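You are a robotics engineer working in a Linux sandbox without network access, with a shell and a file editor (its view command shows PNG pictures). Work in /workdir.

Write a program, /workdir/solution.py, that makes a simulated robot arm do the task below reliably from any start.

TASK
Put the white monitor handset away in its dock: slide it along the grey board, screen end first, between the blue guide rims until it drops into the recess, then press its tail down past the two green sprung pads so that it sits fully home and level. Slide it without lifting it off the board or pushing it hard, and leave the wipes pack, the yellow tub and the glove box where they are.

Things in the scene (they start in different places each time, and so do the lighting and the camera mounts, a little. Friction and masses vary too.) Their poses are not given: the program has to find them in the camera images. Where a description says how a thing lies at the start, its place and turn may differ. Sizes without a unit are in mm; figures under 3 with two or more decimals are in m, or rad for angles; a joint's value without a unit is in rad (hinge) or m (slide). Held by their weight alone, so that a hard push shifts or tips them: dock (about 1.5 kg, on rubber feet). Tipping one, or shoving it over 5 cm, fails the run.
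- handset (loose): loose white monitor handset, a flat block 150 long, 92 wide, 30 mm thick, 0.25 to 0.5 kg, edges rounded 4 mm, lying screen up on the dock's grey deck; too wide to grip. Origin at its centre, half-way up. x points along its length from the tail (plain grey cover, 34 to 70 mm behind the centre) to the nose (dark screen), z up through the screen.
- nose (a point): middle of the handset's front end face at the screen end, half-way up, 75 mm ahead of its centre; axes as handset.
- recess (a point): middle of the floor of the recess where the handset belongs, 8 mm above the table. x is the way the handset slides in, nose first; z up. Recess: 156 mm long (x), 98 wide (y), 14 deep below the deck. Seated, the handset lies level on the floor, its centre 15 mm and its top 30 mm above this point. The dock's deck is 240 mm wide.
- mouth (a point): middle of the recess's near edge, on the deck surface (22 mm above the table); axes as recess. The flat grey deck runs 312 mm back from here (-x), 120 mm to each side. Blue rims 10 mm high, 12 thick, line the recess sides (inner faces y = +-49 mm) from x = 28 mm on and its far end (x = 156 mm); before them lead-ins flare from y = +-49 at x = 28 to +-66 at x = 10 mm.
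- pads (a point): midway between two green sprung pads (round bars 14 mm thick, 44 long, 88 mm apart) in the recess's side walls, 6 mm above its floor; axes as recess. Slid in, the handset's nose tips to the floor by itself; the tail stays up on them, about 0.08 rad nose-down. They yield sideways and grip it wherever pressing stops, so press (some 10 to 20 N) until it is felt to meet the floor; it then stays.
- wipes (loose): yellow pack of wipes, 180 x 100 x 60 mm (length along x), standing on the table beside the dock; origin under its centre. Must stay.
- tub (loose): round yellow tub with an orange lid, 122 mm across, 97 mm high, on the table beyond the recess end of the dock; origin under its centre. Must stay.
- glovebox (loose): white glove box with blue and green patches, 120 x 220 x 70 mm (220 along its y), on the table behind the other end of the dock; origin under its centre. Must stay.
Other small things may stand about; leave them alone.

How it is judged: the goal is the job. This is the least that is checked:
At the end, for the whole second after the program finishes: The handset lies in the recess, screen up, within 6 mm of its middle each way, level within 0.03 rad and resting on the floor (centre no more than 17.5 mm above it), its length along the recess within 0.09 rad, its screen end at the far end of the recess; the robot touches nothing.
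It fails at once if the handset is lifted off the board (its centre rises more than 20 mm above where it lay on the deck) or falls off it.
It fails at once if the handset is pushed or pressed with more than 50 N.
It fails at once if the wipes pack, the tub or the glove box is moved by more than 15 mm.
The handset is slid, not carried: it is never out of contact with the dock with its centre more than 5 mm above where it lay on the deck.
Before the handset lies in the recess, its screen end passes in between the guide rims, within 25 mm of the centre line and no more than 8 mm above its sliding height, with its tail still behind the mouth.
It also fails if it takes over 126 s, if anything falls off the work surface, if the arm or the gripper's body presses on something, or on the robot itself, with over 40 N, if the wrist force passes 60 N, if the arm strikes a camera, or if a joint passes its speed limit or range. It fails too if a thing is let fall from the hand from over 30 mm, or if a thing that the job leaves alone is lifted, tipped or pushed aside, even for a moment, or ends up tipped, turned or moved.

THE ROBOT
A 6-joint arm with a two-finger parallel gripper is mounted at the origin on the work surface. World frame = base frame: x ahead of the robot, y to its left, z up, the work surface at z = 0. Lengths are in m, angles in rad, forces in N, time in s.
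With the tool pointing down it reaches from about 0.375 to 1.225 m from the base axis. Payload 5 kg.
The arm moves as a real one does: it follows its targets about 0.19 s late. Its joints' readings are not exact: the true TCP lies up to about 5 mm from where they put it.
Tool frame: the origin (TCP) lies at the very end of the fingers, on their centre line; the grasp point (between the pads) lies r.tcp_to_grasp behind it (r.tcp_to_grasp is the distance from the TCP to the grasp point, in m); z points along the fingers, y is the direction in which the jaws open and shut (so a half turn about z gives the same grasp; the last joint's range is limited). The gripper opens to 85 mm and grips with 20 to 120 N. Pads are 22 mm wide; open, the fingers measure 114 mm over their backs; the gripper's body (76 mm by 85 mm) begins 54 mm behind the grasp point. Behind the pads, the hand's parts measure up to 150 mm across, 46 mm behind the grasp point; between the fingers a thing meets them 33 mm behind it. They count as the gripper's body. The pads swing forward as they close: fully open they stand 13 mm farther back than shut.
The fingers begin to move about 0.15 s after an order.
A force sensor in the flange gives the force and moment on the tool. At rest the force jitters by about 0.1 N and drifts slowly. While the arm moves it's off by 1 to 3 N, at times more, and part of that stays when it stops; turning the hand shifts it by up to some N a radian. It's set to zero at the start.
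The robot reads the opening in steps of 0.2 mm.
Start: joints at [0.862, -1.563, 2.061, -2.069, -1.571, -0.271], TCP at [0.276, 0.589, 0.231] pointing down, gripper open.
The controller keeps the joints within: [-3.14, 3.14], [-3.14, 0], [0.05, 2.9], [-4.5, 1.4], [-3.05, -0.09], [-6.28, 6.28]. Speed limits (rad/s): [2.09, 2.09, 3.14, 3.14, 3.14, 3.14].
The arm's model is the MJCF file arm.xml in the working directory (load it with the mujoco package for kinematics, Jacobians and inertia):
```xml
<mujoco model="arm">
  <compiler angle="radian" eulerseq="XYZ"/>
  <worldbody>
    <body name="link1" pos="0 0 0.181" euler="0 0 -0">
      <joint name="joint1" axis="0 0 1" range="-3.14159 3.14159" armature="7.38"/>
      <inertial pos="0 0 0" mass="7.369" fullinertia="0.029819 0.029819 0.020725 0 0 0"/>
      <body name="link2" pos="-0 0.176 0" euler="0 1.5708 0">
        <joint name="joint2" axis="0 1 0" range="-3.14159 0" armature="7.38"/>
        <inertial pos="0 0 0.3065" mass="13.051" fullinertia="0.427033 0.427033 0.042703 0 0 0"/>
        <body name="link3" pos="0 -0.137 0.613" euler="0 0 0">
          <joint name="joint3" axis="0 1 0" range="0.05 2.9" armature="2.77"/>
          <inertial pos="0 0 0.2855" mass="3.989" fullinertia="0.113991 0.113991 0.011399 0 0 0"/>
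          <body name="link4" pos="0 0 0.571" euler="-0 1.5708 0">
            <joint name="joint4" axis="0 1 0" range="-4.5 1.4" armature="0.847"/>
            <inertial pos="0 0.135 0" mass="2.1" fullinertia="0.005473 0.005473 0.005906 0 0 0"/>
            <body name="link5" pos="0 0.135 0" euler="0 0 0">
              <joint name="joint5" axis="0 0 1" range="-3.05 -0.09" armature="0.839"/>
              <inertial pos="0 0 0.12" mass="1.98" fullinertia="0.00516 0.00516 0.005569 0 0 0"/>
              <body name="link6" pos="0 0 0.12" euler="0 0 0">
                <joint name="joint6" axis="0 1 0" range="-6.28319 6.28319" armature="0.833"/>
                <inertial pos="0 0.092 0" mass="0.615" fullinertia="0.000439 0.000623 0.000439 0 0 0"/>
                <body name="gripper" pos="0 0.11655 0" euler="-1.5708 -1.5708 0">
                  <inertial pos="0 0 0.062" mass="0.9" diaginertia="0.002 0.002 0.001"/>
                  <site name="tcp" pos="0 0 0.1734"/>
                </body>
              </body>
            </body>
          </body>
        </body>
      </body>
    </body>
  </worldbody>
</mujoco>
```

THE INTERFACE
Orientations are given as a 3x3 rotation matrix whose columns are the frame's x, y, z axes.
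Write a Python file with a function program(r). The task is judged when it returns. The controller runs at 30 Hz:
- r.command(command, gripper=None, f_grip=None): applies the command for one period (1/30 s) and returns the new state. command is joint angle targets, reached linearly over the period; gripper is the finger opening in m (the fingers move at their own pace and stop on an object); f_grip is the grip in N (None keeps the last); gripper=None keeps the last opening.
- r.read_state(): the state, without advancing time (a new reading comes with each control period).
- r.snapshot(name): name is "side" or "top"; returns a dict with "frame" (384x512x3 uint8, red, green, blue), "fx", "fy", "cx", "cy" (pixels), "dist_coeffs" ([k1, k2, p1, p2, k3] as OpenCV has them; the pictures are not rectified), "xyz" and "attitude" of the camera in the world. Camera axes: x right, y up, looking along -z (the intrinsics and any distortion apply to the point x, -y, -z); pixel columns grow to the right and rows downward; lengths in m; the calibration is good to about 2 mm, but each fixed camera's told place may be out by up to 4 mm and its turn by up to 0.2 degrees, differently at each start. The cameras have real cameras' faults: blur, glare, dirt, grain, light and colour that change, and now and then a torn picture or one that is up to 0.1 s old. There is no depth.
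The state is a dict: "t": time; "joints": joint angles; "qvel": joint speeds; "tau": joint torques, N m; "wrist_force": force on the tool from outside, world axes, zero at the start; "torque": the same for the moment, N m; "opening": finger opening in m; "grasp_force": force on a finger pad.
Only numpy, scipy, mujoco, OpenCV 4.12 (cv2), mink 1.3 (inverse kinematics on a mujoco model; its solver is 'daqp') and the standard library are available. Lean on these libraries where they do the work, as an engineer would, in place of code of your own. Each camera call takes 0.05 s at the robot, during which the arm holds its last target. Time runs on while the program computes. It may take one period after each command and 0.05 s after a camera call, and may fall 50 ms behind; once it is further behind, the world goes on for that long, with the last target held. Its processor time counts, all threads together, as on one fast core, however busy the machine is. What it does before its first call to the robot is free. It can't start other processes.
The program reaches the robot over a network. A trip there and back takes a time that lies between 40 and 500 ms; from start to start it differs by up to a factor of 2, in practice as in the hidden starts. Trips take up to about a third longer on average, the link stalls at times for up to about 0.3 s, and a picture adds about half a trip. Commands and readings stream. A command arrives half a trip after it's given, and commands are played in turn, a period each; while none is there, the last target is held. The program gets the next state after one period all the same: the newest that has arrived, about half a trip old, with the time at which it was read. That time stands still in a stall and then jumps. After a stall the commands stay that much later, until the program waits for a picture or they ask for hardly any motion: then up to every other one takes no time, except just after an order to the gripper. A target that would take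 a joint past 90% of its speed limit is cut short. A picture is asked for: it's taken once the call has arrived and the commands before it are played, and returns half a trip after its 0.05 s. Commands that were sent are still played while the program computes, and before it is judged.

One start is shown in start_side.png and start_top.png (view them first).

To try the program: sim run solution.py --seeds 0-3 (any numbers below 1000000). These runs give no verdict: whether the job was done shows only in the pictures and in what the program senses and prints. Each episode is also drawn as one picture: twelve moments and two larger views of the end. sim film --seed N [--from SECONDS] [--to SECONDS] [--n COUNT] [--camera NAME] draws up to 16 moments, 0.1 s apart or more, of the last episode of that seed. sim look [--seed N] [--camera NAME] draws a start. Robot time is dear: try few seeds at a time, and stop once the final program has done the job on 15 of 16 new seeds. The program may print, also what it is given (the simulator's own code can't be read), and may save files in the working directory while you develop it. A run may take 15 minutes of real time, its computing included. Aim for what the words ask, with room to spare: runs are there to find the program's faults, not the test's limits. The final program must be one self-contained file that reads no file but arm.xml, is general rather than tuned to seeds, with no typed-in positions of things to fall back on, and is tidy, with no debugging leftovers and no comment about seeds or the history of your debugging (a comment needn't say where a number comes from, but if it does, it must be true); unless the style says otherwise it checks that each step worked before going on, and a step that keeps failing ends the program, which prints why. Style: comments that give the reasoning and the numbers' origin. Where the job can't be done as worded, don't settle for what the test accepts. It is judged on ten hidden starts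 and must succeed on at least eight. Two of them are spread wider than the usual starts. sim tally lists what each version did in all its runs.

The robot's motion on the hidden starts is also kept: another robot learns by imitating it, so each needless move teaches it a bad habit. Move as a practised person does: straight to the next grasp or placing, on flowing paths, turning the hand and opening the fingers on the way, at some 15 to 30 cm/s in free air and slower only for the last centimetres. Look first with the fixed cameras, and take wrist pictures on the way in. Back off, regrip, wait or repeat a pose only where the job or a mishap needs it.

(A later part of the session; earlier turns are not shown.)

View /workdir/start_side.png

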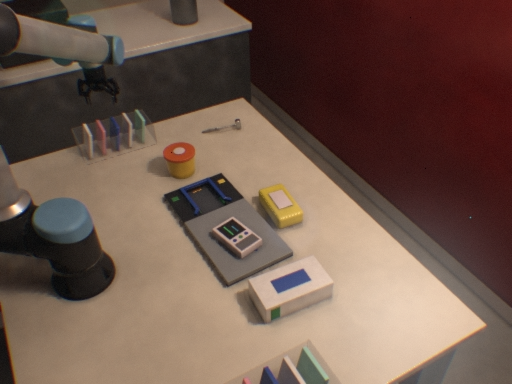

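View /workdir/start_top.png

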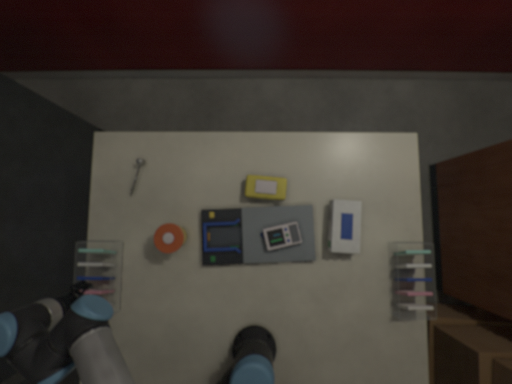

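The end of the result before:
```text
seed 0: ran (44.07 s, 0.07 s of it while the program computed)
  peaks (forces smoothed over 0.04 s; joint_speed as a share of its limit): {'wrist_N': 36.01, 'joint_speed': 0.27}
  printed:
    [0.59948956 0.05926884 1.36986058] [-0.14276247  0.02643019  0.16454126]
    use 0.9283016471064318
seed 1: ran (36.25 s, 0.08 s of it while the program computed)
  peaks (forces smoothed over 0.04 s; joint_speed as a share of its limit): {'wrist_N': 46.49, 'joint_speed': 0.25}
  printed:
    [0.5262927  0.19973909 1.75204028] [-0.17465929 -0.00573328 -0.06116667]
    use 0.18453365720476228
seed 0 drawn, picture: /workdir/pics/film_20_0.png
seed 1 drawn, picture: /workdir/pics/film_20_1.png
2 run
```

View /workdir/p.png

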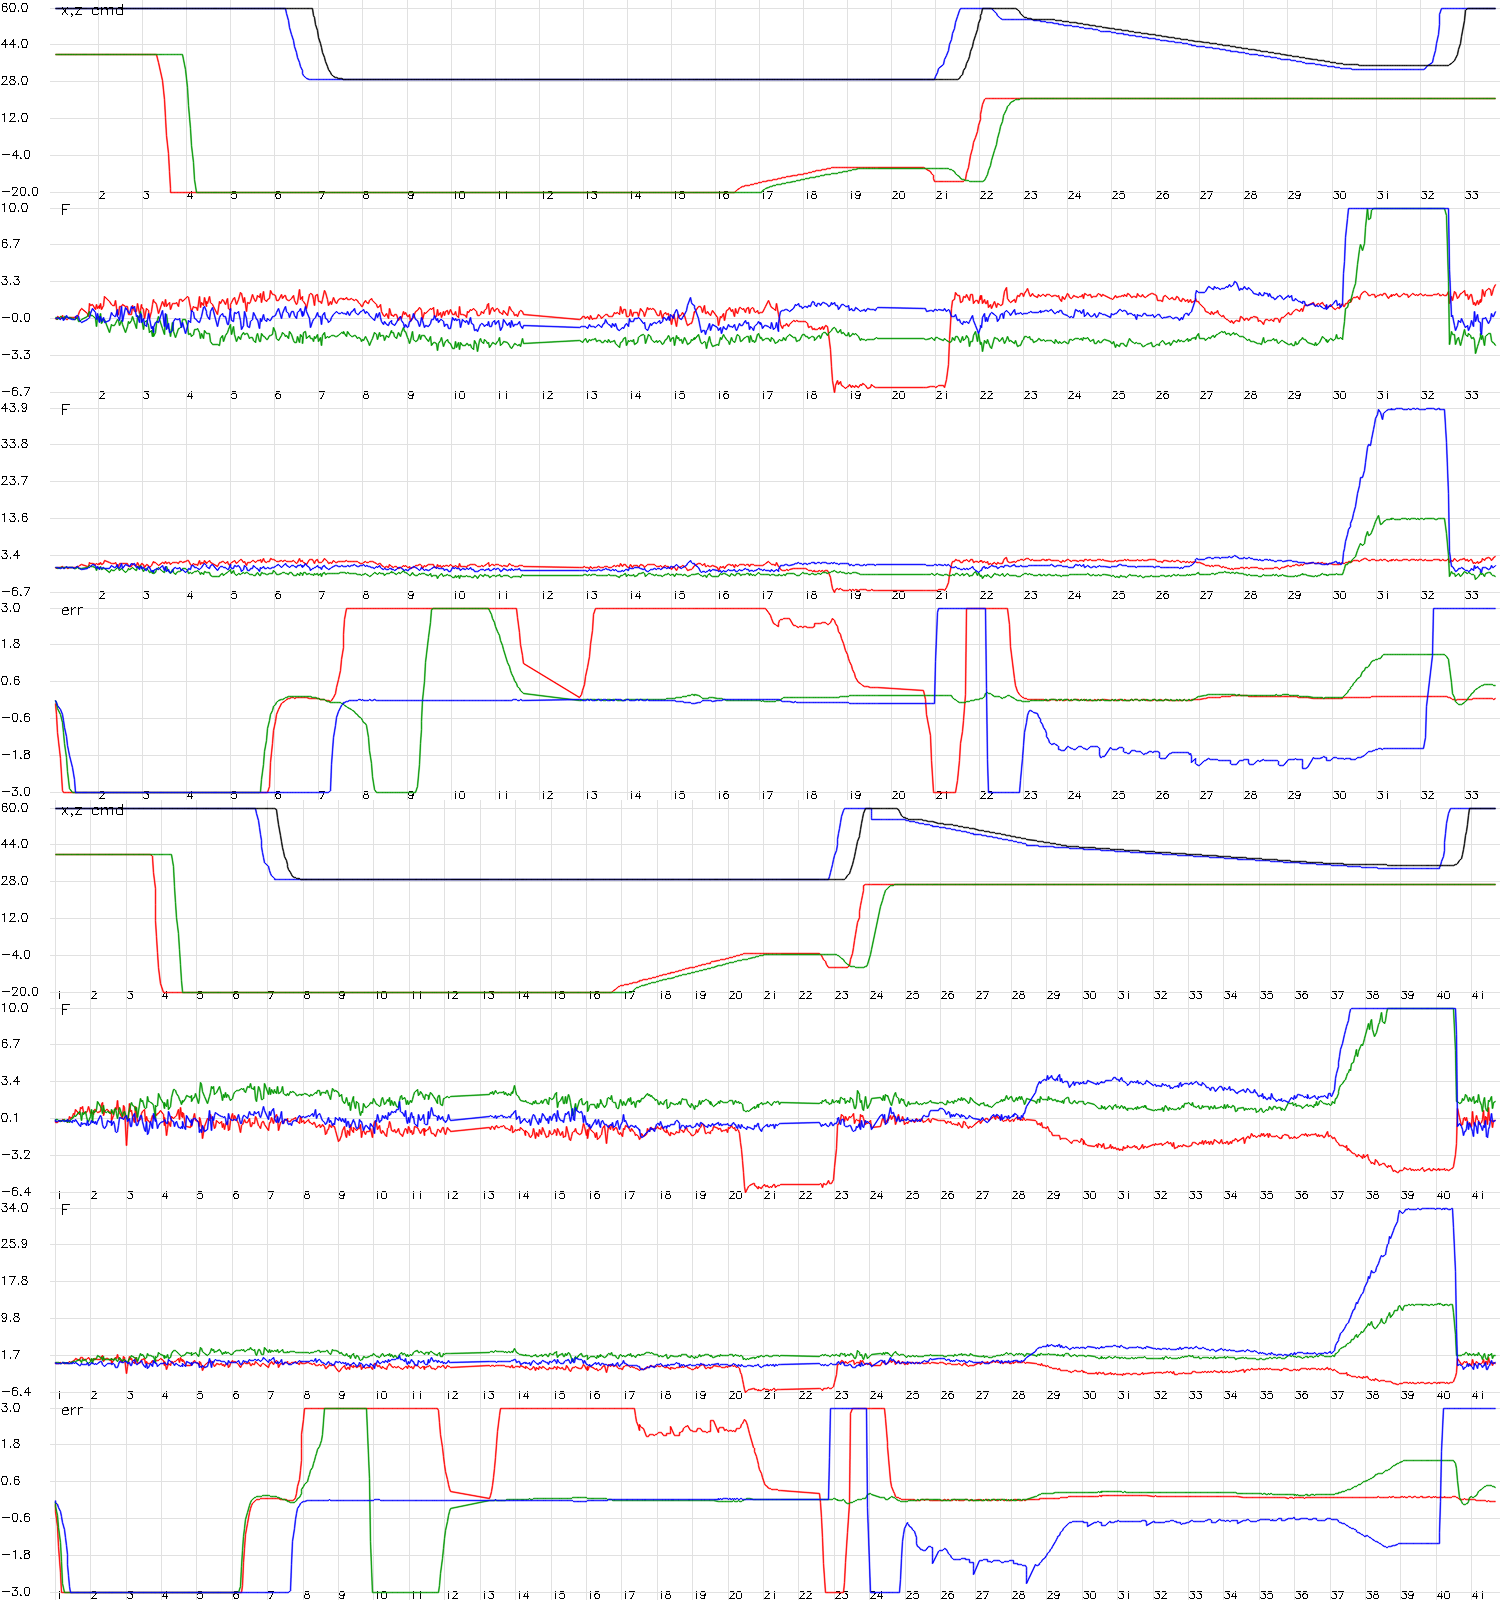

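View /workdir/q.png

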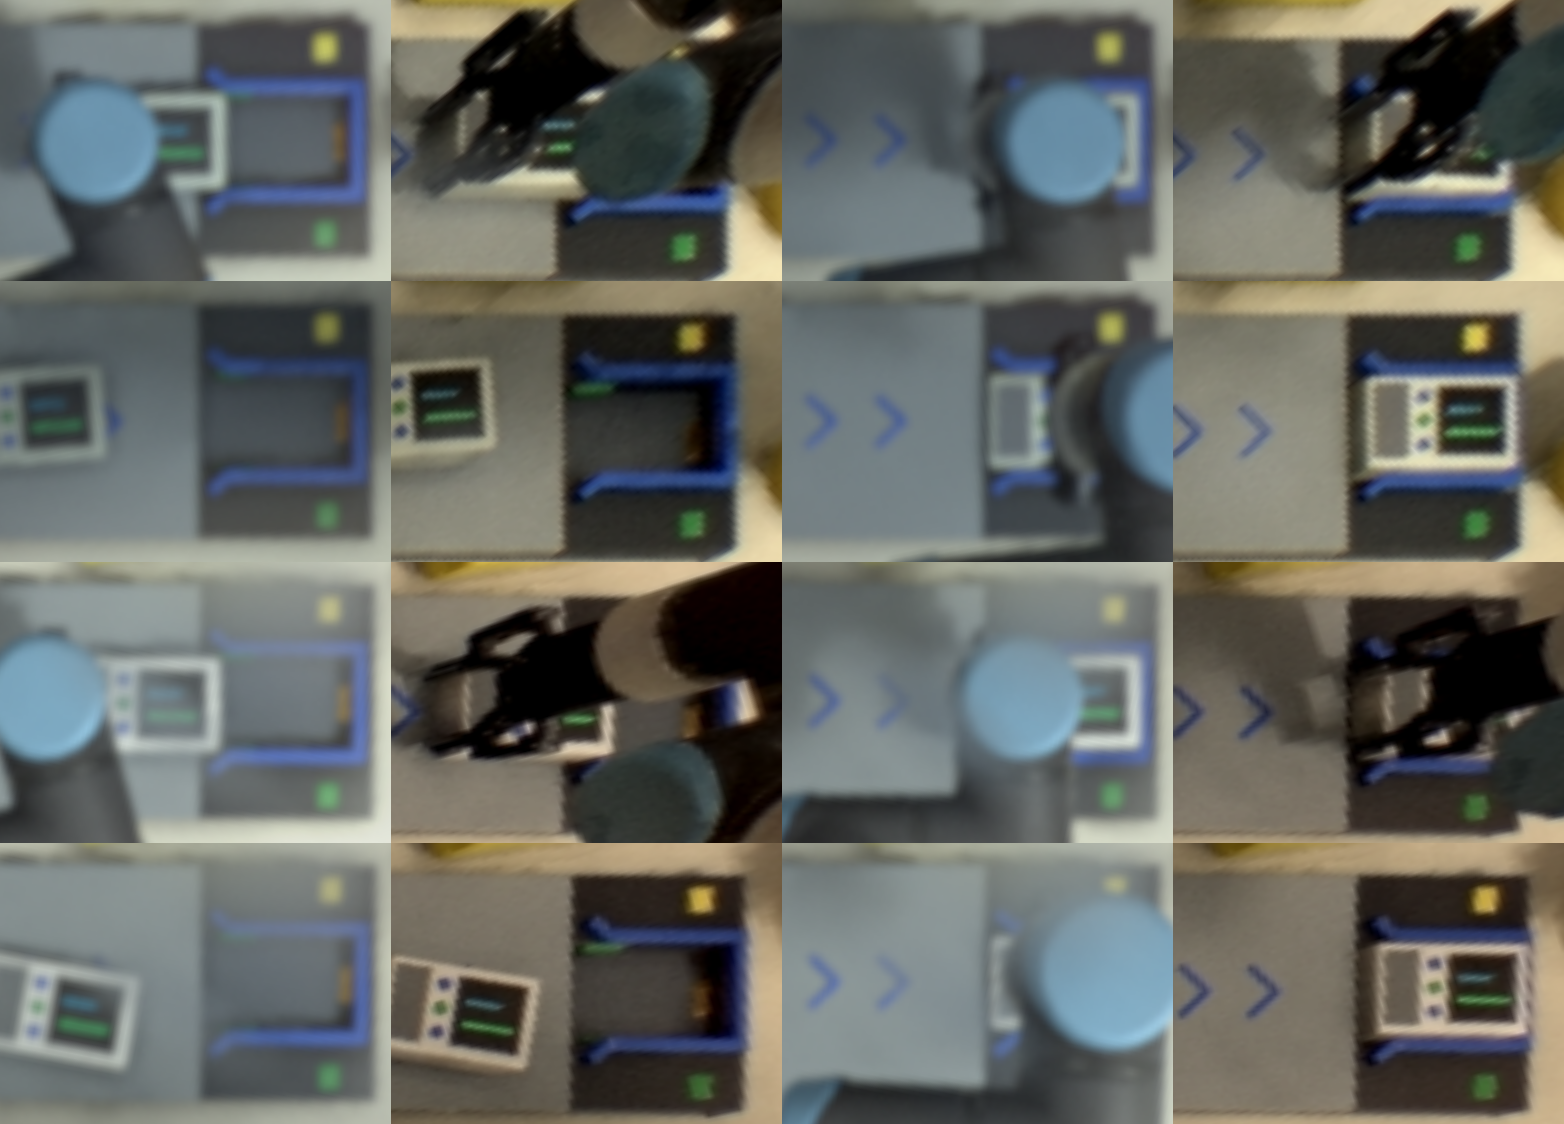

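```bash
cd /workdir; cat > solution.py <<'E'
"""Slide the monitor handset into its dock and press it home.

The handset is too wide to grip, so it is pushed with two spread fingertips. While
both stay against its end face it moves as if fixed to the hand, so a curved push can
be planned in advance. The cameras give the handset's place on the dock to 1-2 mm, but
the dock's place relative to the arm only to about 8 mm: one look just before the rims
takes that error out, and the far wall and the floor are found by touch.

A "pose" is (x, y, heading); a hand target is (x, y, z, heading), fingers down. The
dock's frame has its origin at the mouth and x along the slide. Units: m, rad, N, s.
"""
import cv2
import mink
import mujoco
import numpy as np
from scipy.interpolate import BSpline
from scipy.optimize import least_squares, minimize

cv2.setNumThreads(1)

DT = 1 / 30
ATTEMPTS = 3

# From the task's description.
DECK_Z, RIM_Z = 0.022, 0.032
TOP_Z, SEATED_TOP_Z = 0.052, 0.038  # the handset's top, on the deck and on the floor
HALF_LENGTH = 0.075
RIM_X = 0.028                       # the parallel rims begin here
RECESS_X = 0.078                    # middle of the recess
WALL_X = 0.080                      # handset's centre when its tilted nose meets the wall
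COVER_X = -0.052                    # middle of the tail cover, on the handset
HALF_PAD = 0.011

# Pushing. The fingers must stay on the 84 mm flat of the end face if 8 mm off centre.
PUSH_OPENING = 0.060
PUSH_Z = 0.033      # half-open tips stand 4 mm back, so they meet the face half-way up
HOP_Z = 0.066       # clears the handset by 14 mm, against 5 mm of arm error
STANDOFF = 0.015    # gap left on coming down: arm error plus camera error, and some more
LEAD_IN = 0.006     # pushed straight first, so that contact is made before steering
LOOK_X = -0.008     # nose at the mid-way look: still on the grey deck, with room to steer
REAR_X = -0.195     # furthest back for the centre with the fingers still over the deck

# Limits of a push that keeps both fingers in contact without slip.
FINGER_FRICTION = 0.7   # a modest figure for rubber pads
FINGER_SPAN = 0.036     # from the hand's axis to a finger's contact
SUPPORT_RADIUS = 0.080  # worst case for turning: all the weight on the corners

# Speeds, and the acceleration allowed along and across a path.
AIR_SPEED, NEAR_SPEED, PUSH_SPEED = 0.28, 0.10, 0.06
RIM_SPEED = 0.04        # a jam, felt about 0.6 s late, then shifts the dock 25 mm at most
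CREEP_SPEED = 0.0025
ACCELERATION = 0.5

# Touch. Sliding was measured at 1-2 N, and the dock itself slips at about 6 N.
BLOCKED_FORCE = 3.0
FLOOR_FORCE = 20.0      # top of the range the task gives for the press
PRESS_OPENING = 0.030   # both tips on the cover, one each side, which keeps it level

MIN_SCORE = 0.72        # true fits of a pattern score about 0.8 to 0.97


class Failure(Exception):
    """A step that cannot be completed; the message says why."""


class Mishap(Exception):
    """A step went wrong in a way that a fresh look and another try may mend."""


def rot(angle):
    c, s = np.cos(angle), np.sin(angle)
    return np.array([[c, -s], [s, c]])


def wrap(angle):
    return (angle + np.pi) % (2 * np.pi) - np.pi


def compose(frame, pose):
    """`pose`, given in `frame`, in the coordinates that `frame` is given in."""
    return np.r_[frame[:2] + rot(frame[2]) @ pose[:2], frame[2] + pose[2]]


def relative(frame, pose):
    """`pose` as seen from `frame`."""
    return np.r_[rot(-frame[2]) @ (pose[:2] - frame[:2]), wrap(pose[2] - frame[2])]


def nose(pose):
    return compose(pose, [HALF_LENGTH, 0, 0])


# ---------------------------------------------------------------- seeing

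def grid(x0, x1, y0, y1, step):
    return np.dstack(np.meshgrid(np.arange(x0, x1 + step / 2, step),
                                 np.arange(y0, y1 + step / 2, step)))


def box(x0, x1, y0, y1):
    return [(x0, y0), (x1, y0), (x1, y1), (x0, y1)]


def disc(x, y, radius):
    return [(x + radius * np.cos(a), y + radius * np.sin(a)) for a in np.arange(12) * np.pi / 6]


def place(pose, xy, z):
    """World points for an array of points `xy` in the frame `pose`, at height `z`."""
    flat = xy @ rot(pose[2]).T + pose[:2]
    return np.dstack([flat, np.broadcast_to(z, flat.shape[:2])])


def colours(shot, points):
    """What the picture shows at an array of world points."""
    p = (points - shot["xyz"]) @ shot["attitude"]
    rays = np.float32([p[..., 0], -p[..., 1]] / -p[..., 2])
    k1, k2, _, _, k3 = shot["dist_coeffs"]  # both lenses have radial distortion only
    r2 = (rays ** 2).sum(0)
    x, y = rays * (1 + r2 * (k1 + r2 * (k2 + r2 * k3)))
    return cv2.remap(np.float32(shot["frame"]), np.float32(shot["fx"] * x + shot["cx"]),
                     np.float32(shot["fy"] * y + shot["cy"]), cv2.INTER_LINEAR,
                     borderMode=cv2.BORDER_REPLICATE)


class Pattern:
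    """The markings on a flat face, as coloured polygons in mm, painted in order.

    The listed colours serve only the coarse search. The fine fit solves for each part's
    colour and its gradient, so it doesn't mind tint, exposure, glare or soft shadows.
    """

    def __init__(self, extent, z, parts, rims=(), ignored=()):
        self.extent, self.z = np.array(extent) / 1000, z
        x0, x1, y0, y1 = extent

        def paint(polygons):  # on a canvas of 0.5 mm cells
            canvas = np.zeros((2 * (y1 - y0) + 1, 2 * (x1 - x0) + 1), np.float32)
            for polygon in polygons:
                cv2.fillPoly(canvas, [np.int32(np.round((np.array(polygon) - (x0, y0)) * 2))], 1)
            return canvas

        layers = [paint([box(*extent)])]
        for _, polygons in parts[1:]:
            cover = paint(polygons)
            layers = [layer * (1 - cover) for layer in layers] + [cover]
        # Blurred by 3 mm, about one pixel of either camera.
        layers = np.dstack([cv2.GaussianBlur(layer, (0, 0), 6) for layer in layers])
        self.picture = np.float32(layers @ np.array([colour for colour, _ in parts]))

        used = paint(ignored)[::4, ::4] == 0
        self.xy = grid(*extent, 2)[used] / 1000
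        self.layers = layers[::4, ::4][used]
        # Points within 10 mm of a rim are looked for at the height of its top.
        near_rim = cv2.dilate(paint(rims), np.ones((41, 41)))[::4, ::4][used]
        self.rise = (RIM_Z - DECK_Z) * near_rim

    def search(self, shot, centre, reach, turns, cell):
        """Best rough pose within `reach` of `centre` for each turn, best first."""
        stride = round(cell / 0.0005)
        picture = np.ascontiguousarray(self.picture[::stride, ::stride])
        window = grid(*(self.extent + reach * np.array([-1, 1, -1, 1])), cell)
        found = []
        for turn in turns:
            frame = centre + [0, 0, turn]
            seen = colours(shot, place(frame, window, self.z))
            _, score, _, at = cv2.minMaxLoc(cv2.matchTemplate(seen, picture, cv2.TM_CCOEFF_NORMED))
            found.append((score, compose(frame, np.r_[np.array(at) * cell - reach, 0])))
        return [pose for _, pose in sorted(found, key=lambda f: -f[0])]

    def fit(self, shot, pose, free=3, z=None, visible=slice(None)):
        """Refine the first `free` of x, y, heading and pitch (tail up, about the nose).

        Returns the pose, the pitch and the share of the contrast that is explained.
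        """
        xy, layers = self.xy[visible], self.layers[visible]
        height = (self.z if z is None else z) + self.rise[visible]
        layers = layers[:, layers.sum(0) > 3]
        model = np.linalg.qr(np.c_[layers, layers * xy[:, :1], layers * xy[:, 1:]])[0]
        shading = np.linalg.qr(np.c_[np.ones(len(xy)), xy])[0]
        units = np.diag([0.001, 0.001, 0.01, 0.01])[:free]  # each moves things by about 1 mm

        def residual(step):
            change = step @ units
            tilted = height + change[3] * (HALF_LENGTH - xy[:, 0])
            seen = colours(shot, place(pose + change[:3], xy[None], tilted))[0]
            contrast = np.linalg.norm(seen - shading @ (shading.T @ seen)) + 1e-6
            return (seen - model @ (model.T @ seen)).ravel() / contrast

        def jacobian(step):  # wide differences, to see past the grain
            return np.stack([residual(step + e) - residual(step - e) for e in np.eye(free) / 2], 1)

        result = least_squares(residual, np.zeros(free), jacobian, method="lm", max_nfev=12, xtol=1e-2)
        change = result.x @ units
        return pose + change[:3], change[3], 1 - 2 * result.cost

    def locate(self, shot, centre, reach, turns):
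        """Search near `centre`, then refine. Returns the pose and its score."""
        pose, _, score = self.fit(shot, self.search(shot, centre, reach, turns, 0.004)[0])
        return pose, score


# Rims, recess and cover are as the task gives them; the other markings were measured on
# averaged pictures. The dock's middle is ignored, as the handset may lie there.
HALF_RIM = [(10, 66), (28, 49), (156, 49), (156, 0), (168, 0), (168, 61), (33, 61), (18, 75)]
RIMS = [HALF_RIM, [(x, -y) for x, y in HALF_RIM]]
DOCK = Pattern((-20, 160, -112, 112), DECK_Z, [
    ((45, 45, 50), []),                                 # dark surround
    ((125, 130, 135), [box(-20, 0, -112, 112)]),        # deck
    ((70, 72, 80), [box(0, 156, -49, 49)]),             # recess
    ((45, 70, 160), RIMS),
    ((200, 180, 70), [box(118, 142, -107, -83)]),       # yellow square
    ((60, 130, 70), [box(118, 142, 83, 107)]),          # green square
], rims=RIMS, ignored=[box(-20, 160, -44, 44)])
HANDSET = Pattern((-76, 76, -48, 48), TOP_Z, [
    ((110, 110, 115), []),                              # deck around it
    ((220, 220, 215), [box(-75, 75, -46, 46)]),         # body
    ((40, 42, 45), [box(-6, 64, -35, 35)]),             # screen
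    ((120, 120, 125), [box(-70, -34, -38, 38)]),        # tail cover
    ((60, 170, 90), [box(3, 55, 10, 14)]),              # traces on the screen
    ((60, 130, 160), [box(3, 39, -12, -8)]),
    ((60, 80, 170), [disc(-20, 24, 6.5), disc(-20, -24, 6.5)]),  # buttons
    ((60, 150, 80), [disc(-20, 0, 6.5)]),
])


def find_dock(shot, guesses):
    """The dock's pose and score, from the first of the rough poses that fits well."""
    for guess in guesses:
        pose, score = DOCK.locate(shot, guess, 0.024, (-0.06, 0, 0.06))
        if score > MIN_SCORE:
            return pose, score
    return None, 0.0


def survey(r):
    """Find the dock and the handset, with the arm out of view.

    Returns the dock in the world, the handset on the dock, and the dock as each camera
    sees it: later pictures are compared with that, so the camera's own error cancels.
    """
    docks, views = {}, {}
    for _ in range(ATTEMPTS):
        shots = {name: r.snapshot(name) for name in ("top", "side")}
        under_camera = np.r_[shots["top"]["xyz"][:2], 0]
        for name, shot in shots.items():
            guesses = list(docks.values()) or DOCK.search(
                shot, under_camera, 0.32, np.arange(-np.pi, np.pi, 0.15), 0.008)[:4]
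            dock, dock_score = find_dock(shot, guesses)
            if dock is None:
                continue
            docks[name] = dock
            # Anywhere from the back of the deck to the recess, pointing roughly at it.
            pose, score = HANDSET.locate(shot, compose(dock, [-0.08, 0, 0]), 0.168,
                                         np.arange(-0.84, 0.85, 0.14))
            if score > MIN_SCORE:
                views[name] = (relative(dock, pose), score + dock_score)
        if not views:
            continue
        # Once the handset has tipped its height is unknown, which misleads the slanting view.
        if "top" in views and views["top"][0][0] > 0:
            return docks["top"], views["top"][0], docks
        if len(views) == 2:
            (top, _), (side, _) = views["top"], views["side"]
            if np.all(np.abs(top - side) < [0.006, 0.006, 0.035]):
                # The top camera is nearer and looks straight down, so it counts for more.
                dock = compose(docks["top"], 0.35 * relative(docks["top"], docks["side"]))
                return dock, 0.6 * top + 0.4 * side, docks
    if not views:
        raise Failure("neither camera shows " + ("the handset on the dock" if docks else "the dock"))
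    best = max(views, key=lambda name: views[name][1])
    return docks[best], views[best][0], docks


def look_at_nose(r, arm, dock_seen, expected):
    """The handset's pose on the dock in mid-push, or None if it can't be made out.

    Only its front shows past the wrist, so the heading is taken from the hand.
    """
    guess = compose(dock_seen, expected)
    for _ in range(2):
        shot = r.snapshot("top")
        points = place(guess, HANDSET.xy[None], TOP_Z)[0]
        visible = arm.leaves_in_view(points, shot["xyz"])
        if visible.mean() < 0.12:  # less than the front 20 mm
            return None
        pose, _, score = HANDSET.fit(shot, guess, free=2, visible=visible)
        if score > MIN_SCORE and np.linalg.norm(pose - guess) < 0.02:
            return relative(dock_seen, pose)
    return None


def look_at_seat(r, dock_guess):
    """Pose and pitch of the handset in the recess, from the side camera, or None.

    Seen at a slant, a raised tail shortens the face: 0.03 rad makes about 4 mm.
    """
    for _ in range(2):
        shot = r.snapshot("side")
        dock, _ = find_dock(shot, [dock_guess])
        if dock is not None:
            pose, pitch, score = HANDSET.fit(shot, compose(dock, [RECESS_X, 0, 0]), 4, SEATED_TOP_Z)
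            if score > MIN_SCORE:
                return relative(dock, pose), pitch
    return None


# ---------------------------------------------------------------- planning the push

KNOTS, STEPS = 5, 30
BLEND = np.stack([np.interp(np.linspace(0, 1, STEPS), np.linspace(0, 1, KNOTS), knot)
                  for knot in np.eye(KNOTS)], 1)


def roll_out(start, sign, controls, lead_in):
    """The handset's poses when pushed on its tail (`sign` 1) or its nose (-1).

    Quasi-static sliding with an ellipsoidal limit surface: the handset moves along the
    force and turns by moment / radius^2. The controls are the sideways force and the place
    of the pressure between the fingers, as shares of their limits, then the length in dm.
    """
    sideways = FINGER_FRICTION * BLEND @ controls[:KNOTS]
    offset = FINGER_SPAN * BLEND @ controls[KNOTS:-1]
    step = 0.1 * controls[-1] / STEPS
    turn = -(HALF_LENGTH * sideways + offset) / SUPPORT_RADIUS ** 2 * step
    heading = start[2] + np.cumsum(turn)
    moves = sign * step * (1 + 1j * sideways) * np.exp(1j * (heading - turn / 2))
    first = compose(start, [sign * lead_in, 0, 0])
    xy = first[0] + 1j * first[1] + np.cumsum(moves)
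    return np.vstack([first, np.c_[xy.real, xy.imag, heading]])


def plan_pushes(start, signs, lead_in=LEAD_IN):
    """Pushes that bring the handset square and central to the start of the rims.

    Returns a path for each of `signs` and the largest share of the limits that they use,
    which is what is minimised: above 1 the handset may slip on the fingers.
    """
    goal = np.array([RIM_X - HALF_LENGTH, 0, 0])
    scale = np.array([20, 20, 1])

    def legs(v):
        return v[:-1].reshape(len(signs), -1)

    def paths(v):
        pose, result = start, []
        for sign, controls in zip(signs, legs(v)):
            result.append(roll_out(pose, sign, controls, lead_in))
            pose = result[-1][-1]
        return result

    def cost(v):  # the lesser terms keep the steering smooth and the pushes short
        return v[-1] + 0.05 * np.sum(legs(v)[:, :-1] ** 2) + 0.3 * legs(v)[:, -1].sum()

    def margins(v):
        shares = legs(v)[:, :-1].ravel()
        rear = [20 * (path[-1, 0] - REAR_X) for path in paths(v)[:-1]] if len(signs) > 1 else []
        return np.r_[v[-1] - shares, v[-1] + shares, legs(v)[:, -1] - 0.02, rear]

    length = max(10 * (goal[0] - start[0]), 0.3)
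    guess = np.r_[np.tile(np.r_[np.zeros(2 * KNOTS), length], len(signs)), 1]
    result = minimize(cost, guess, method="SLSQP", options={"ftol": 1e-4, "maxiter": 40}, constraints=[
        {"type": "eq", "fun": lambda v: (paths(v)[-1][-1] - goal) * scale},
        {"type": "ineq", "fun": margins}])
    return paths(result.x), result.x[-1] if result.success else np.inf


# ---------------------------------------------------------------- moving

def curve(*corners):
    """A smooth path from the first point to the last that rounds off the ones between."""
    knots = np.r_[0, 0, np.linspace(0, 1, len(corners) - 1), 1, 1]
    return BSpline(knots, np.array(corners), 2)(np.linspace(0, 1, 40 * len(corners)))


def at_height(target, z):
    return np.r_[target[:2], z, target[3]]


class Arm:
    def __init__(self, r, model):
        self.r = r
        self.state = r.read_state()
        self.ik = mink.Configuration(model, self.state["joints"])
        self.sensed = mink.Configuration(model)
        self.task = mink.FrameTask("tcp", "site", position_cost=1, orientation_cost=1)
        self.opening = None
        self.forces = [self.state["wrist_force"]]
        self.target = self.where()

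    def where(self):
        """The hand's place by the newest joint readings."""
        self.sensed.update(self.state["joints"])
        frame = self.sensed.get_transform_frame_to_world("tcp", "site").as_matrix()
        return np.r_[frame[:3, 3], np.arctan2(frame[1, 0], frame[0, 0])]

    def leaves_in_view(self, points, eye):
        """Which of the points the wrist doesn't hide from a camera at `eye`."""
        wrist, hand = (self.ik.get_transform_frame_to_world(name, "body").translation()
                       for name in ("link5", "link6"))
        up = np.array([0, 0, 0.05])
        balls = np.vstack([np.linspace(self.target[:3] + up, hand + up, 14), np.linspace(hand, wrist, 6)]) - eye
        rays = (points - eye) / np.linalg.norm(points - eye, axis=1, keepdims=True)
        miss_squared = (balls ** 2).sum(1) - (rays @ balls.T) ** 2
        return miss_squared.min(1) > 0.055 ** 2  # the links look about 45 mm in radius

    def step(self, target):
        down = mink.SO3.from_z_radians(target[3]) @ mink.SO3.from_x_radians(np.pi)
        self.task.set_target(mink.SE3.from_rotation_and_translation(down, target[:3]))
        for _ in range(2):
            self.ik.integrate_inplace(mink.solve_ik(self.ik, [self.task], 1.0, "daqp", 1e-9), 1.0)
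        self.state = self.r.command(self.ik.q, self.opening)
        self.target = target
        self.forces.append(self.state["wrist_force"])

    def settle(self):
        """Let the arm, which follows 0.19 s late, come to rest for a picture."""
        for _ in range(10):
            self.step(self.target)

    def follow(self, *stretches, stop=lambda: False):
        """Run through (path, top speed) stretches in one flowing move.

        Returns True if `stop` cut it short.
        """
        points = np.vstack([self.target] + [path for path, _ in stretches])
        points[:, 3] = np.unwrap(points[:, 3])
        limits = np.concatenate([np.broadcast_to(speed, len(path)) for path, speed in stretches])
        moves = np.diff(points, axis=0) * [1, 1, 1, 0.05]  # a turn counts as the fingers' travel
        lengths = np.linalg.norm(moves, axis=1)
        real = lengths > 1e-6
        points, moves, lengths, limits = points[np.r_[True, real]], moves[real], lengths[real], limits[real]

        bend = np.linalg.norm(np.diff(moves / lengths[:, None], axis=0), axis=1)
        curvature = 2 * bend / (lengths[:-1] + lengths[1:]) + 1e-9
        speeds = np.r_[0, np.min([limits[:-1], limits[1:], np.sqrt(ACCELERATION / curvature)], axis=0), 0]
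        for i, length in enumerate(lengths):
            speeds[i + 1] = min(speeds[i + 1], np.sqrt(speeds[i] ** 2 + 2 * ACCELERATION * length))
        for i, length in reversed(list(enumerate(lengths))):
            speeds[i] = min(speeds[i], np.sqrt(speeds[i + 1] ** 2 + 2 * ACCELERATION * length))
        times = np.r_[0, np.cumsum(2 * lengths / (speeds[:-1] + speeds[1:]))]

        for t in np.arange(DT, times[-1] + DT, DT):
            self.step(np.array([np.interp(t, times, column) for column in points.T]))
            if stop():
                return True
        return False

    def force(self):
        return np.mean(self.forces[-3:], axis=0)

    def usual_force(self):
        """The reading over the last 2 s, which holds the sensor's wandering offset."""
        return np.median(self.forces[-60:], axis=0)


# ---------------------------------------------------------------- the job

class Job:
    """One try at docking the handset, beginning with a look."""

    def __init__(self, r, arm):
        self.r, self.arm = r, arm
        self.dock, self.start, self.dock_seen = survey(r)
        self.ahead = np.r_[rot(self.dock[2])[:, 0], 0, 0]
        # The hand's pose relative to the handset while pushing its tail.
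        self.grip = np.array([-HALF_LENGTH - HALF_PAD, 0, 0])

    def hand(self, handset, grip):
        x, y, heading = compose(compose(self.dock, handset), grip)
        return np.array([x, y, PUSH_Z, heading])

    def hand_path(self, path):
        return np.array([self.hand(pose, self.grip) for pose in path])

    def approach(self, handset, sign, leave=None):
        """Stretches that bring the fingers down beside an end face and up to it.

        `leave` is the way to draw back first if they are at the other end.
        """
        here = self.arm.target
        down = self.hand(handset, sign * (self.grip - [STANDOFF, 0, 0]))
        touch = self.hand(handset, sign * (self.grip - [0.005, 0, 0]))
        if leave is None:  # from the starting height, well above the tub
            corners = [here, at_height(down, 0.17)]
        else:
            corners = [here, here + leave, at_height(here + leave, HOP_Z + 0.025),
                       at_height(down, HOP_Z + 0.025)]
        path = curve(*corners, at_height(down, TOP_Z + 0.005), down, touch)
        return path, np.interp(path[:, 2], [PUSH_Z, TOP_Z, 0.12], [PUSH_SPEED, NEAR_SPEED, AIR_SPEED])

    def line_up(self):
        """Steer the handset to just before the lead-ins. Returns its pose there."""
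        paths, share = plan_pushes(self.start, [1])
        if share > 1 or nose(self.start)[0] > LOOK_X - 2 * LEAD_IN:
            # Too askew for the room left: ease it back by the nose first, as in parking.
            paths, share = plan_pushes(self.start, [-1, 1])
            if share > 1.3:
                raise Failure("the handset lies too askew to be steered into the dock")
            self.arm.follow(self.approach(self.start, -1),
                            (np.array([self.hand(pose, -self.grip) for pose in paths[0]]), PUSH_SPEED))
            way_in = self.approach(paths[0][-1], 1, leave=0.010 * self.ahead)
        else:
            way_in = self.approach(self.start, 1)
        path = [pose for i, pose in enumerate(paths[-1]) if i == 0 or nose(pose)[0] < LOOK_X]
        self.arm.follow(way_in, (self.hand_path(path), PUSH_SPEED))
        return path[-1]

    def check_line(self, expected):
        """See where the handset really sits on the fingers.

        Returns the path on to the rims, and how far out its place along the slide may be.
        """
        seen = None
        if "top" in self.dock_seen:
            self.arm.settle()
            seen = look_at_nose(self.r, self.arm, self.dock_seen["top"], expected)
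        if seen is None:
            print("the nose can't be made out; relying on touch")
            return plan_pushes(expected, [1], 0)[0][0], 0.009
        self.grip = relative(seen, compose(expected, self.grip))
        (path,), share = plan_pushes(seen, [1], 0)
        if share > 1.6:  # a little slip is harmless here, as the lead-ins take up the rest
            raise Mishap("the handset is too far off line to enter the rims")
        return path, 0.0025

    def slide_in(self, path, doubt):
        """Push along `path` and straight on, creeping over the last `doubt` to the far wall."""
        arm = self.arm

        def straight(x0, x1):
            return self.hand_path([np.array([x, 0, 0]) for x in np.linspace(x0, x1, 60)])

        def blocked():
            return (arm.usual_force() - arm.force()) @ self.ahead[:3] > BLOCKED_FORCE

        stopped = arm.follow((self.hand_path(path), RIM_SPEED),
                             (straight(min(path[-1][0], WALL_X - doubt), WALL_X - doubt), RIM_SPEED),
                             (straight(WALL_X - doubt, WALL_X + doubt + 0.002), CREEP_SPEED), stop=blocked)
        short = (self.hand(np.array([WALL_X, 0, 0]), self.grip) - arm.where()) @ self.ahead
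        if stopped and short > doubt + 0.002:
            raise Mishap(f"the handset stuck {1000 * short:.0f} mm short of the far wall")

    def over_cover(self):
        """From behind the tail to above its cover, on the handset's centre line."""
        return self.arm.target + np.r_[rot(self.dock[2]) @ ([COVER_X, 0] - self.grip[:2]), 0, 0]

    def press(self, way_there):
        """Follow `way_there` to above the cover and press until the floor is felt."""
        arm = self.arm
        arm.opening = PRESS_OPENING
        spot = way_there[-1]
        # The tail gives way for 12 mm, so only the last 7 (arm error and margin) need care.
        careful = at_height(spot, SEATED_TOP_Z + 0.007)
        way_down = np.linspace(spot, careful, 20)
        arm.follow((way_there, np.interp(way_there[:, 2], [HOP_Z, 0.12], [NEAR_SPEED, AIR_SPEED])),
                   (way_down, np.linspace(0.03, 0.008, 20)))
        free = arm.usual_force()[2]
        deadline = arm.state["t"] + 15
        while (force := arm.force()[2] - free) < FLOOR_FORCE:
            # Readings come too late to stop on, but the arm is a spring of about 25 N/mm:
            # keeping the target within a millimetre or so of them caps the force near 30 N.
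            lead = 0.0011 + 0.000015 * max(force, 0)
            z = np.clip(arm.where()[2] - lead, arm.target[2] - 0.003 * DT, arm.target[2])
            if z < SEATED_TOP_Z - 0.010 or arm.state["t"] > deadline:
                raise Mishap("the press did not meet the floor")
            arm.step(at_height(spot, z))

    def dock_handset(self):
        arm = self.arm
        arm.opening = PUSH_OPENING
        if nose(self.start)[0] < RIM_X + 0.010:
            self.slide_in(*self.check_line(self.line_up()))
        else:  # already between the rims, after a mishap
            arm.follow(self.approach(self.start, 1))
            self.slide_in([self.start * [1, 0, 0] - [0.005, 0, 0]], 0.009)

        spot = at_height(self.over_cover(), TOP_Z + 0.005)
        back = arm.target - 0.008 * self.ahead
        way_there = curve(arm.target, back, at_height(back, HOP_Z + 0.004), at_height(spot, HOP_Z + 0.004), spot)
        for _ in range(2):
            self.press(way_there)
            # From 150 mm up the hand no longer hides the recess from the side camera.
            arm.follow((np.linspace(arm.target, at_height(spot, SEATED_TOP_Z + 0.15), 60), AIR_SPEED))
            arm.settle()
            seen = look_at_seat(self.r, self.dock_seen.get("side", self.dock))
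            if seen is None:
                print("done by touch (wall and floor); the side camera could not confirm it")
                return
            (x, y, heading), pitch = seen
            if abs(pitch) < 0.03 and abs(x - RECESS_X) < 0.007 and abs(y) < 0.006:
                print(f"seated: {1000 * (x - RECESS_X):+.1f}, {1000 * y:+.1f} mm from the middle, "
                      f"turned {heading:+.3f} rad, pitched {pitch:+.3f} rad")
                return
            way_there = np.linspace(arm.target, spot, 60)
        raise Mishap("the handset does not lie level in the recess")

    def withdraw(self, home):
        """Draw back from the handset, rise, and get out of the cameras' way."""
        here = self.arm.target
        back = here - 0.008 * self.ahead * (here[2] <= PUSH_Z)
        if here[2] <= PUSH_Z:  # the target may be well past where a jam has left the hand
            back = at_height(self.arm.where(), PUSH_Z) - 0.008 * self.ahead
        self.arm.follow((curve(here, back, at_height(back, 0.10), at_height(back, home[2]), home), AIR_SPEED))


def program(r):
    arm = Arm(r, MODEL)
    home = arm.target
    try:
        for _ in range(ATTEMPTS):
            job = Job(r, arm)
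            try:
                return job.dock_handset()
            except Mishap as mishap:
                print(mishap)
                job.withdraw(home)
        raise Failure(f"the handset is not seated after {ATTEMPTS} tries")
    except Failure as failure:
        print("giving up:", failure)


MODEL = mujoco.MjModel.from_xml_path("arm.xml")
E
cat > devtail.py <<'E'

import pickle,os,time
_program=program
EV=[]
def _spy(name):
    f=globals()[name]
    def g(*a,**k):
        t=time.process_time();o=f(*a,**k)
        show=o[1] if name=='plan_pushes' else (o[:2] if name=='survey' else o)
        if name=='look_at_nose' and o is not None: show=('exp',a[3]*1e3,'err',(o-a[3])*1e3)
        print('  .',name,show,'cpu %.2f'%(time.process_time()-t));EV.append((name,o));return o
    globals()[name]=g
for n in('survey','plan_pushes','look_at_nose'):_spy(n)
_step=Arm.step;LOG=[]
def step(s,t):
    _step(s,t);LOG.append(np.r_[s.state['t'],t,s.where(),s.state['wrist_force'],s.state['opening']])
Arm.step=step
class P:
    def __init__(s,r):s.r=r;s.shots=[];s.command=r.command;s.read_state=r.read_state
    def snapshot(s,n):
        d=s.r.snapshot(n);s.shots.append((n,d));return d
def prelude(r): pass
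def program(r):
    np.set_printoptions(precision=3,suppress=True)
    prelude(r);LOG.clear();EV.clear()
    p=P(r);_program(p)
    d=EV[0][1][0];name='logs/r_%d_%d.pkl'%(d[0]*1e3,d[1]*1e3);print(name)
    pickle.dump((EV,p.shots,np.array(LOG)),open(name,'wb'))
E
cat > t3.py <<'E'
from solution import *
import pickle,glob,time
np.set_printoptions(precision=1,suppress=True,linewidth=200)
class R:
    def __init__(s,o):s.o=o;s.i=0
    def snapshot(s,n):s.i+=1;return s.o[s.i-1][1]
for f in sorted(glob.glob('data/g*.pkl')):
    r=R(pickle.load(open(f,'rb')));t=time.process_time();d,h,_=survey(r);t1=time.process_time()
    s=plan_pushes(h,[1])[1];t2=time.process_time();p,s2=plan_pushes(h,[-1,1])
    print(f[5:9],r.i,d*1e3,h*1e3,'%.2f %.2f'%(s,s2),p[0][-1]*1e3,'cpu %.2f %.2f %.2f'%(t1-t,t2-t1,time.process_time()-t2))
for h in([-.135,.035,.36],[-.12,.045,.5],[-.2,.045,.5],[-.12,-.045,.5],[-.2,-.045,.5],[-.06,.01,0],[-.05,.008,-.05],[-.19,.05,.6]):
    h=np.array(h);p,s2=plan_pushes(h,[-1,1]);print(h*1e3,plan_pushes(h,[1])[1],s2,p[0][-1]*1e3)
E
OMP_NUM_THREADS=1 python t3.py
```

```text
g000 2 [ 632.1   96.  1415.8] [-158.3   18.3 -323.3] 0.38 0.18 [-183.4   28.9 -272.3] cpu 0.48 0.02 0.06
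g001 2 [ 466.8  -26.6 1608.1] [-187.1   -2.2 -245.1] 0.41 0.36 [-195.    -0.1 -242.1] cpu 0.46 0.01 0.06
Traceback (most recent call last):
  File "/workdir/t3.py", line 8, in <module>
    r=R(pickle.load(open(f,'rb')));t=time.process_time();d,h,_=survey(r);t1=time.process_time()
                                                               ~~~~~~^^^
  File "/workdir/solution.py", line 270, in survey
    raise Failure("neither camera shows " + ("the handset on the dock" if docks else "the dock"))
solution.Failure: neither camera shows the handset on the dock
```

```bash
cd /workdir; cat > t4.py <<'E'
from solution import *
import pickle,glob,time
np.set_printoptions(precision=2,suppress=True,linewidth=200)
for f in sorted(glob.glob('data/g*.pkl')):
    o=pickle.load(open(f,'rb'));c=np.r_[o[0][1]['xyz'][:2],0]
    for n,s in o[:2]:
        g=DOCK.search(s,c,.32,np.arange(-np.pi,np.pi,.15),.008)[:4]
        print(f[5:9],n,[np.r_[DOCK.locate(s,x,.024,(-.06,0,.06))] for x in g])
E
OMP_NUM_THREADS=1 python t4.py | sed 's/array//g'
```

```text
g000 top [([0.63, 0.09, 1.41, 0.96]), ([0.63, 0.09, 1.41, 0.96]), ([ 0.66,  0.27, -1.71,  0.62]), ([0.63, 0.09, 1.41, 0.96])]
g000 side [([ 0.94, -0.27,  0.  ,  0.97]), ([ 0.94,  0.24, -0.  ,  0.98]), ([ 0.73, -0.21,  1.89,  0.46]), ([ 0.44, -0.19, -0.22,  0.34])]
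g001 top [([ 0.47, -0.03,  1.61,  0.94]), ([ 0.47, -0.03,  1.61,  0.94]), ([ 0.46,  0.16, -1.55,  0.71]), ([ 0.46,  0.16, -1.55,  0.71])]
g001 side [([ 0.47, -0.03,  1.61,  0.84]), ([ 0.32, -0.09,  0.03,  0.61]), ([ 0.93,  0.23, -0.  ,  0.98]), ([ 0.93, -0.23,  0.  ,  0.97])]
g002 top [([ 0.63,  0.24, -1.76,  0.82]), ([0.6 , 0.06, 1.37, 0.91]), ([ 0.63,  0.24, -1.75,  0.82]), ([ 0.24, -0.26, -0.55,  0.5 ])]
g002 side [([0.6 , 0.06, 1.38, 0.94]), ([0.6 , 0.06, 1.38, 0.94]), ([ 0.63,  0.23, -1.77,  0.54]), ([ 0.63,  0.23, -1.76,  0.54])]
g003 top [([0.53, 0.2 , 1.75, 0.96]), ([0.53, 0.2 , 1.75, 0.96]), ([0.41, 0.13, 0.16, 0.63]), ([0.44, 0.11, 0.39, 0.52])]
g003 side [([0.53, 0.19, 1.75, 0.94]), ([0.53, 0.19, 1.75, 0.94]), ([0.4 , 0.1 , 0.13, 0.68]), ([0.4 , 0.1 , 0.14, 0.68])]
g004 top [([ 0.61, -0.05,  1.4 ,  0.96]), ([ 0.61, -0.05,  1.4 ,  0.96]), ([ 0.64,  0.13, -1.74,  0.75]), ([ 0.64,  0.13, -1.74,  0.75])]
g004 side [([ 0.61, -0.04,  1.4 ,  0.92]), ([ 0.61, -0.04,  1.4 ,  0.92]), ([ 0.64,  0.13, -1.74,  0.6 ]), ([ 0.64,  0.13, -1.74,  0.6 ])]
g005 top [([ 0.65, -0.04,  1.48,  0.97]), ([ 0.65, -0.04,  1.48,  0.97]), ([ 0.65, -0.04,  1.48,  0.97]), ([ 0.67,  0.14, -1.65,  0.66])]
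g005 side [([ 0.65, -0.03,  1.49,  0.93]), ([0.23, 0.04, 0.5 , 0.66]), ([ 0.18, -0.22, -0.44,  0.66]), ([ 0.51, -0.07, -0.13,  0.55])]
g006 top [([0.47, 0.03, 1.53, 0.95]), ([ 0.48,  0.21, -1.62,  0.74]), ([0.47, 0.03, 1.53, 0.95]), ([ 0.48,  0.21, -1.62,  0.74])]
g006 side [([0.47, 0.03, 1.52, 0.95]), ([0.47, 0.03, 1.52, 0.95]), ([ 0.48,  0.21, -1.61,  0.55]), ([0.47, 0.03, 1.52, 0.95])]
g007 top [([ 0.58, -0.04,  1.47,  0.96]), ([ 0.58, -0.04,  1.47,  0.96]), ([ 0.6 ,  0.14, -1.67,  0.71]), ([ 0.6 ,  0.14, -1.67,  0.71])]
g007 side [([ 0.58, -0.03,  1.47,  0.93]), ([ 0.58, -0.03,  1.47,  0.93]), ([ 0.42, -0.08, -0.13,  0.49]), ([ 0.73, -0.25,  2.48,  0.47])]
g008 top [([0.49, 0.03, 1.69, 0.96]), ([0.49, 0.03, 1.68, 0.96]), ([ 0.47,  0.21, -1.46,  0.73]), ([ 0.47,  0.21, -1.46,  0.73])]
g008 side [([0.49, 0.02, 1.69, 0.96]), ([0.49, 0.02, 1.69, 0.96]), ([ 0.47,  0.2 , -1.46,  0.6 ]), ([ 0.47,  0.2 , -1.46,  0.6 ])]
g009 top [([0.53, 0.13, 1.43, 0.93]), ([0.53, 0.13, 1.43, 0.93]), ([ 0.94,  0.25, -0.  ,  0.99]), ([ 0.55,  0.31, -1.72,  0.68])]
g009 side [([0.53, 0.14, 1.43, 0.91]), ([0.53, 0.14, 1.43, 0.91]), ([ 0.93,  0.23, -0.  ,  0.96]), ([ 0.81, -0.34, -1.88,  0.33])]
g010 top [([0.66, 0.08, 1.68, 0.96]), ([0.66, 0.08, 1.68, 0.96]), ([ 0.64,  0.25, -1.46,  0.61]), ([0.66, 0.08, 1.68, 0.96])]
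g010 side [([0.65, 0.08, 1.69, 0.93]), ([0.65, 0.08, 1.69, 0.93]), ([ 0.21, -0.24, -0.48,  0.54]), ([ 0.93, -0.29,  0.  ,  0.96])]
g011 top [([0.53, 0.04, 1.39, 0.91]), ([0.53, 0.04, 1.39, 0.91]), ([ 0.57,  0.22, -1.77,  0.71]), ([ 0.57,  0.22, -1.77,  0.71])]
g011 side [([0.54, 0.04, 1.39, 0.95]), ([ 0.57,  0.22, -1.76,  0.6 ]), ([0.54, 0.04, 1.39, 0.95]), ([ 0.57,  0.22, -1.76,  0.6 ])]
g012 top [([0.63, 0.17, 1.44, 0.97]), ([0.63, 0.17, 1.44, 0.97]), ([0.63, 0.17, 1.44, 0.97]), ([ 0.37, -0.03,  2.09,  0.46])]
g012 side [([0.63, 0.17, 1.45, 0.95]), ([0.63, 0.17, 1.45, 0.95]), ([0.92, 0.22, 0.  , 0.94]), ([ 0.92, -0.3 ,  0.  ,  0.95])]
g013 top [([0.68, 0.08, 1.48, 0.96]), ([0.68, 0.08, 1.48, 0.96]), ([0.68, 0.08, 1.48, 0.96]), ([ 0.95,  0.24, -0.  ,  0.95])]
g013 side [([0.68, 0.08, 1.48, 0.91]), ([0.68, 0.08, 1.48, 0.91]), ([ 0.93, -0.19,  0.  ,  0.94]), ([0.68, 0.08, 1.48, 0.91])]
g014 top [([0.56, 0.01, 1.72, 0.96]), ([0.56, 0.01, 1.72, 0.96]), ([ 0.54,  0.2 , -1.43,  0.77]), ([ 0.54,  0.2 , -1.43,  0.77])]
g014 side [([0.56, 0.01, 1.72, 0.93]), ([0.56, 0.01, 1.72, 0.93]), ([ 0.54,  0.18, -1.42,  0.6 ]), ([ 0.54,  0.18, -1.42,  0.6 ])]
g015 top [([0.55, 0.18, 1.39, 0.97]), ([0.55, 0.18, 1.39, 0.97]), ([0.55, 0.18, 1.39, 0.97]), ([ 0.41,  0.14, -0.22,  0.57])]
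g015 side [([0.55, 0.18, 1.39, 0.89]), ([0.55, 0.18, 1.39, 0.89]), ([0.93, 0.22, 0.  , 0.97]), ([0.55, 0.18, 1.39, 0.89])]
```

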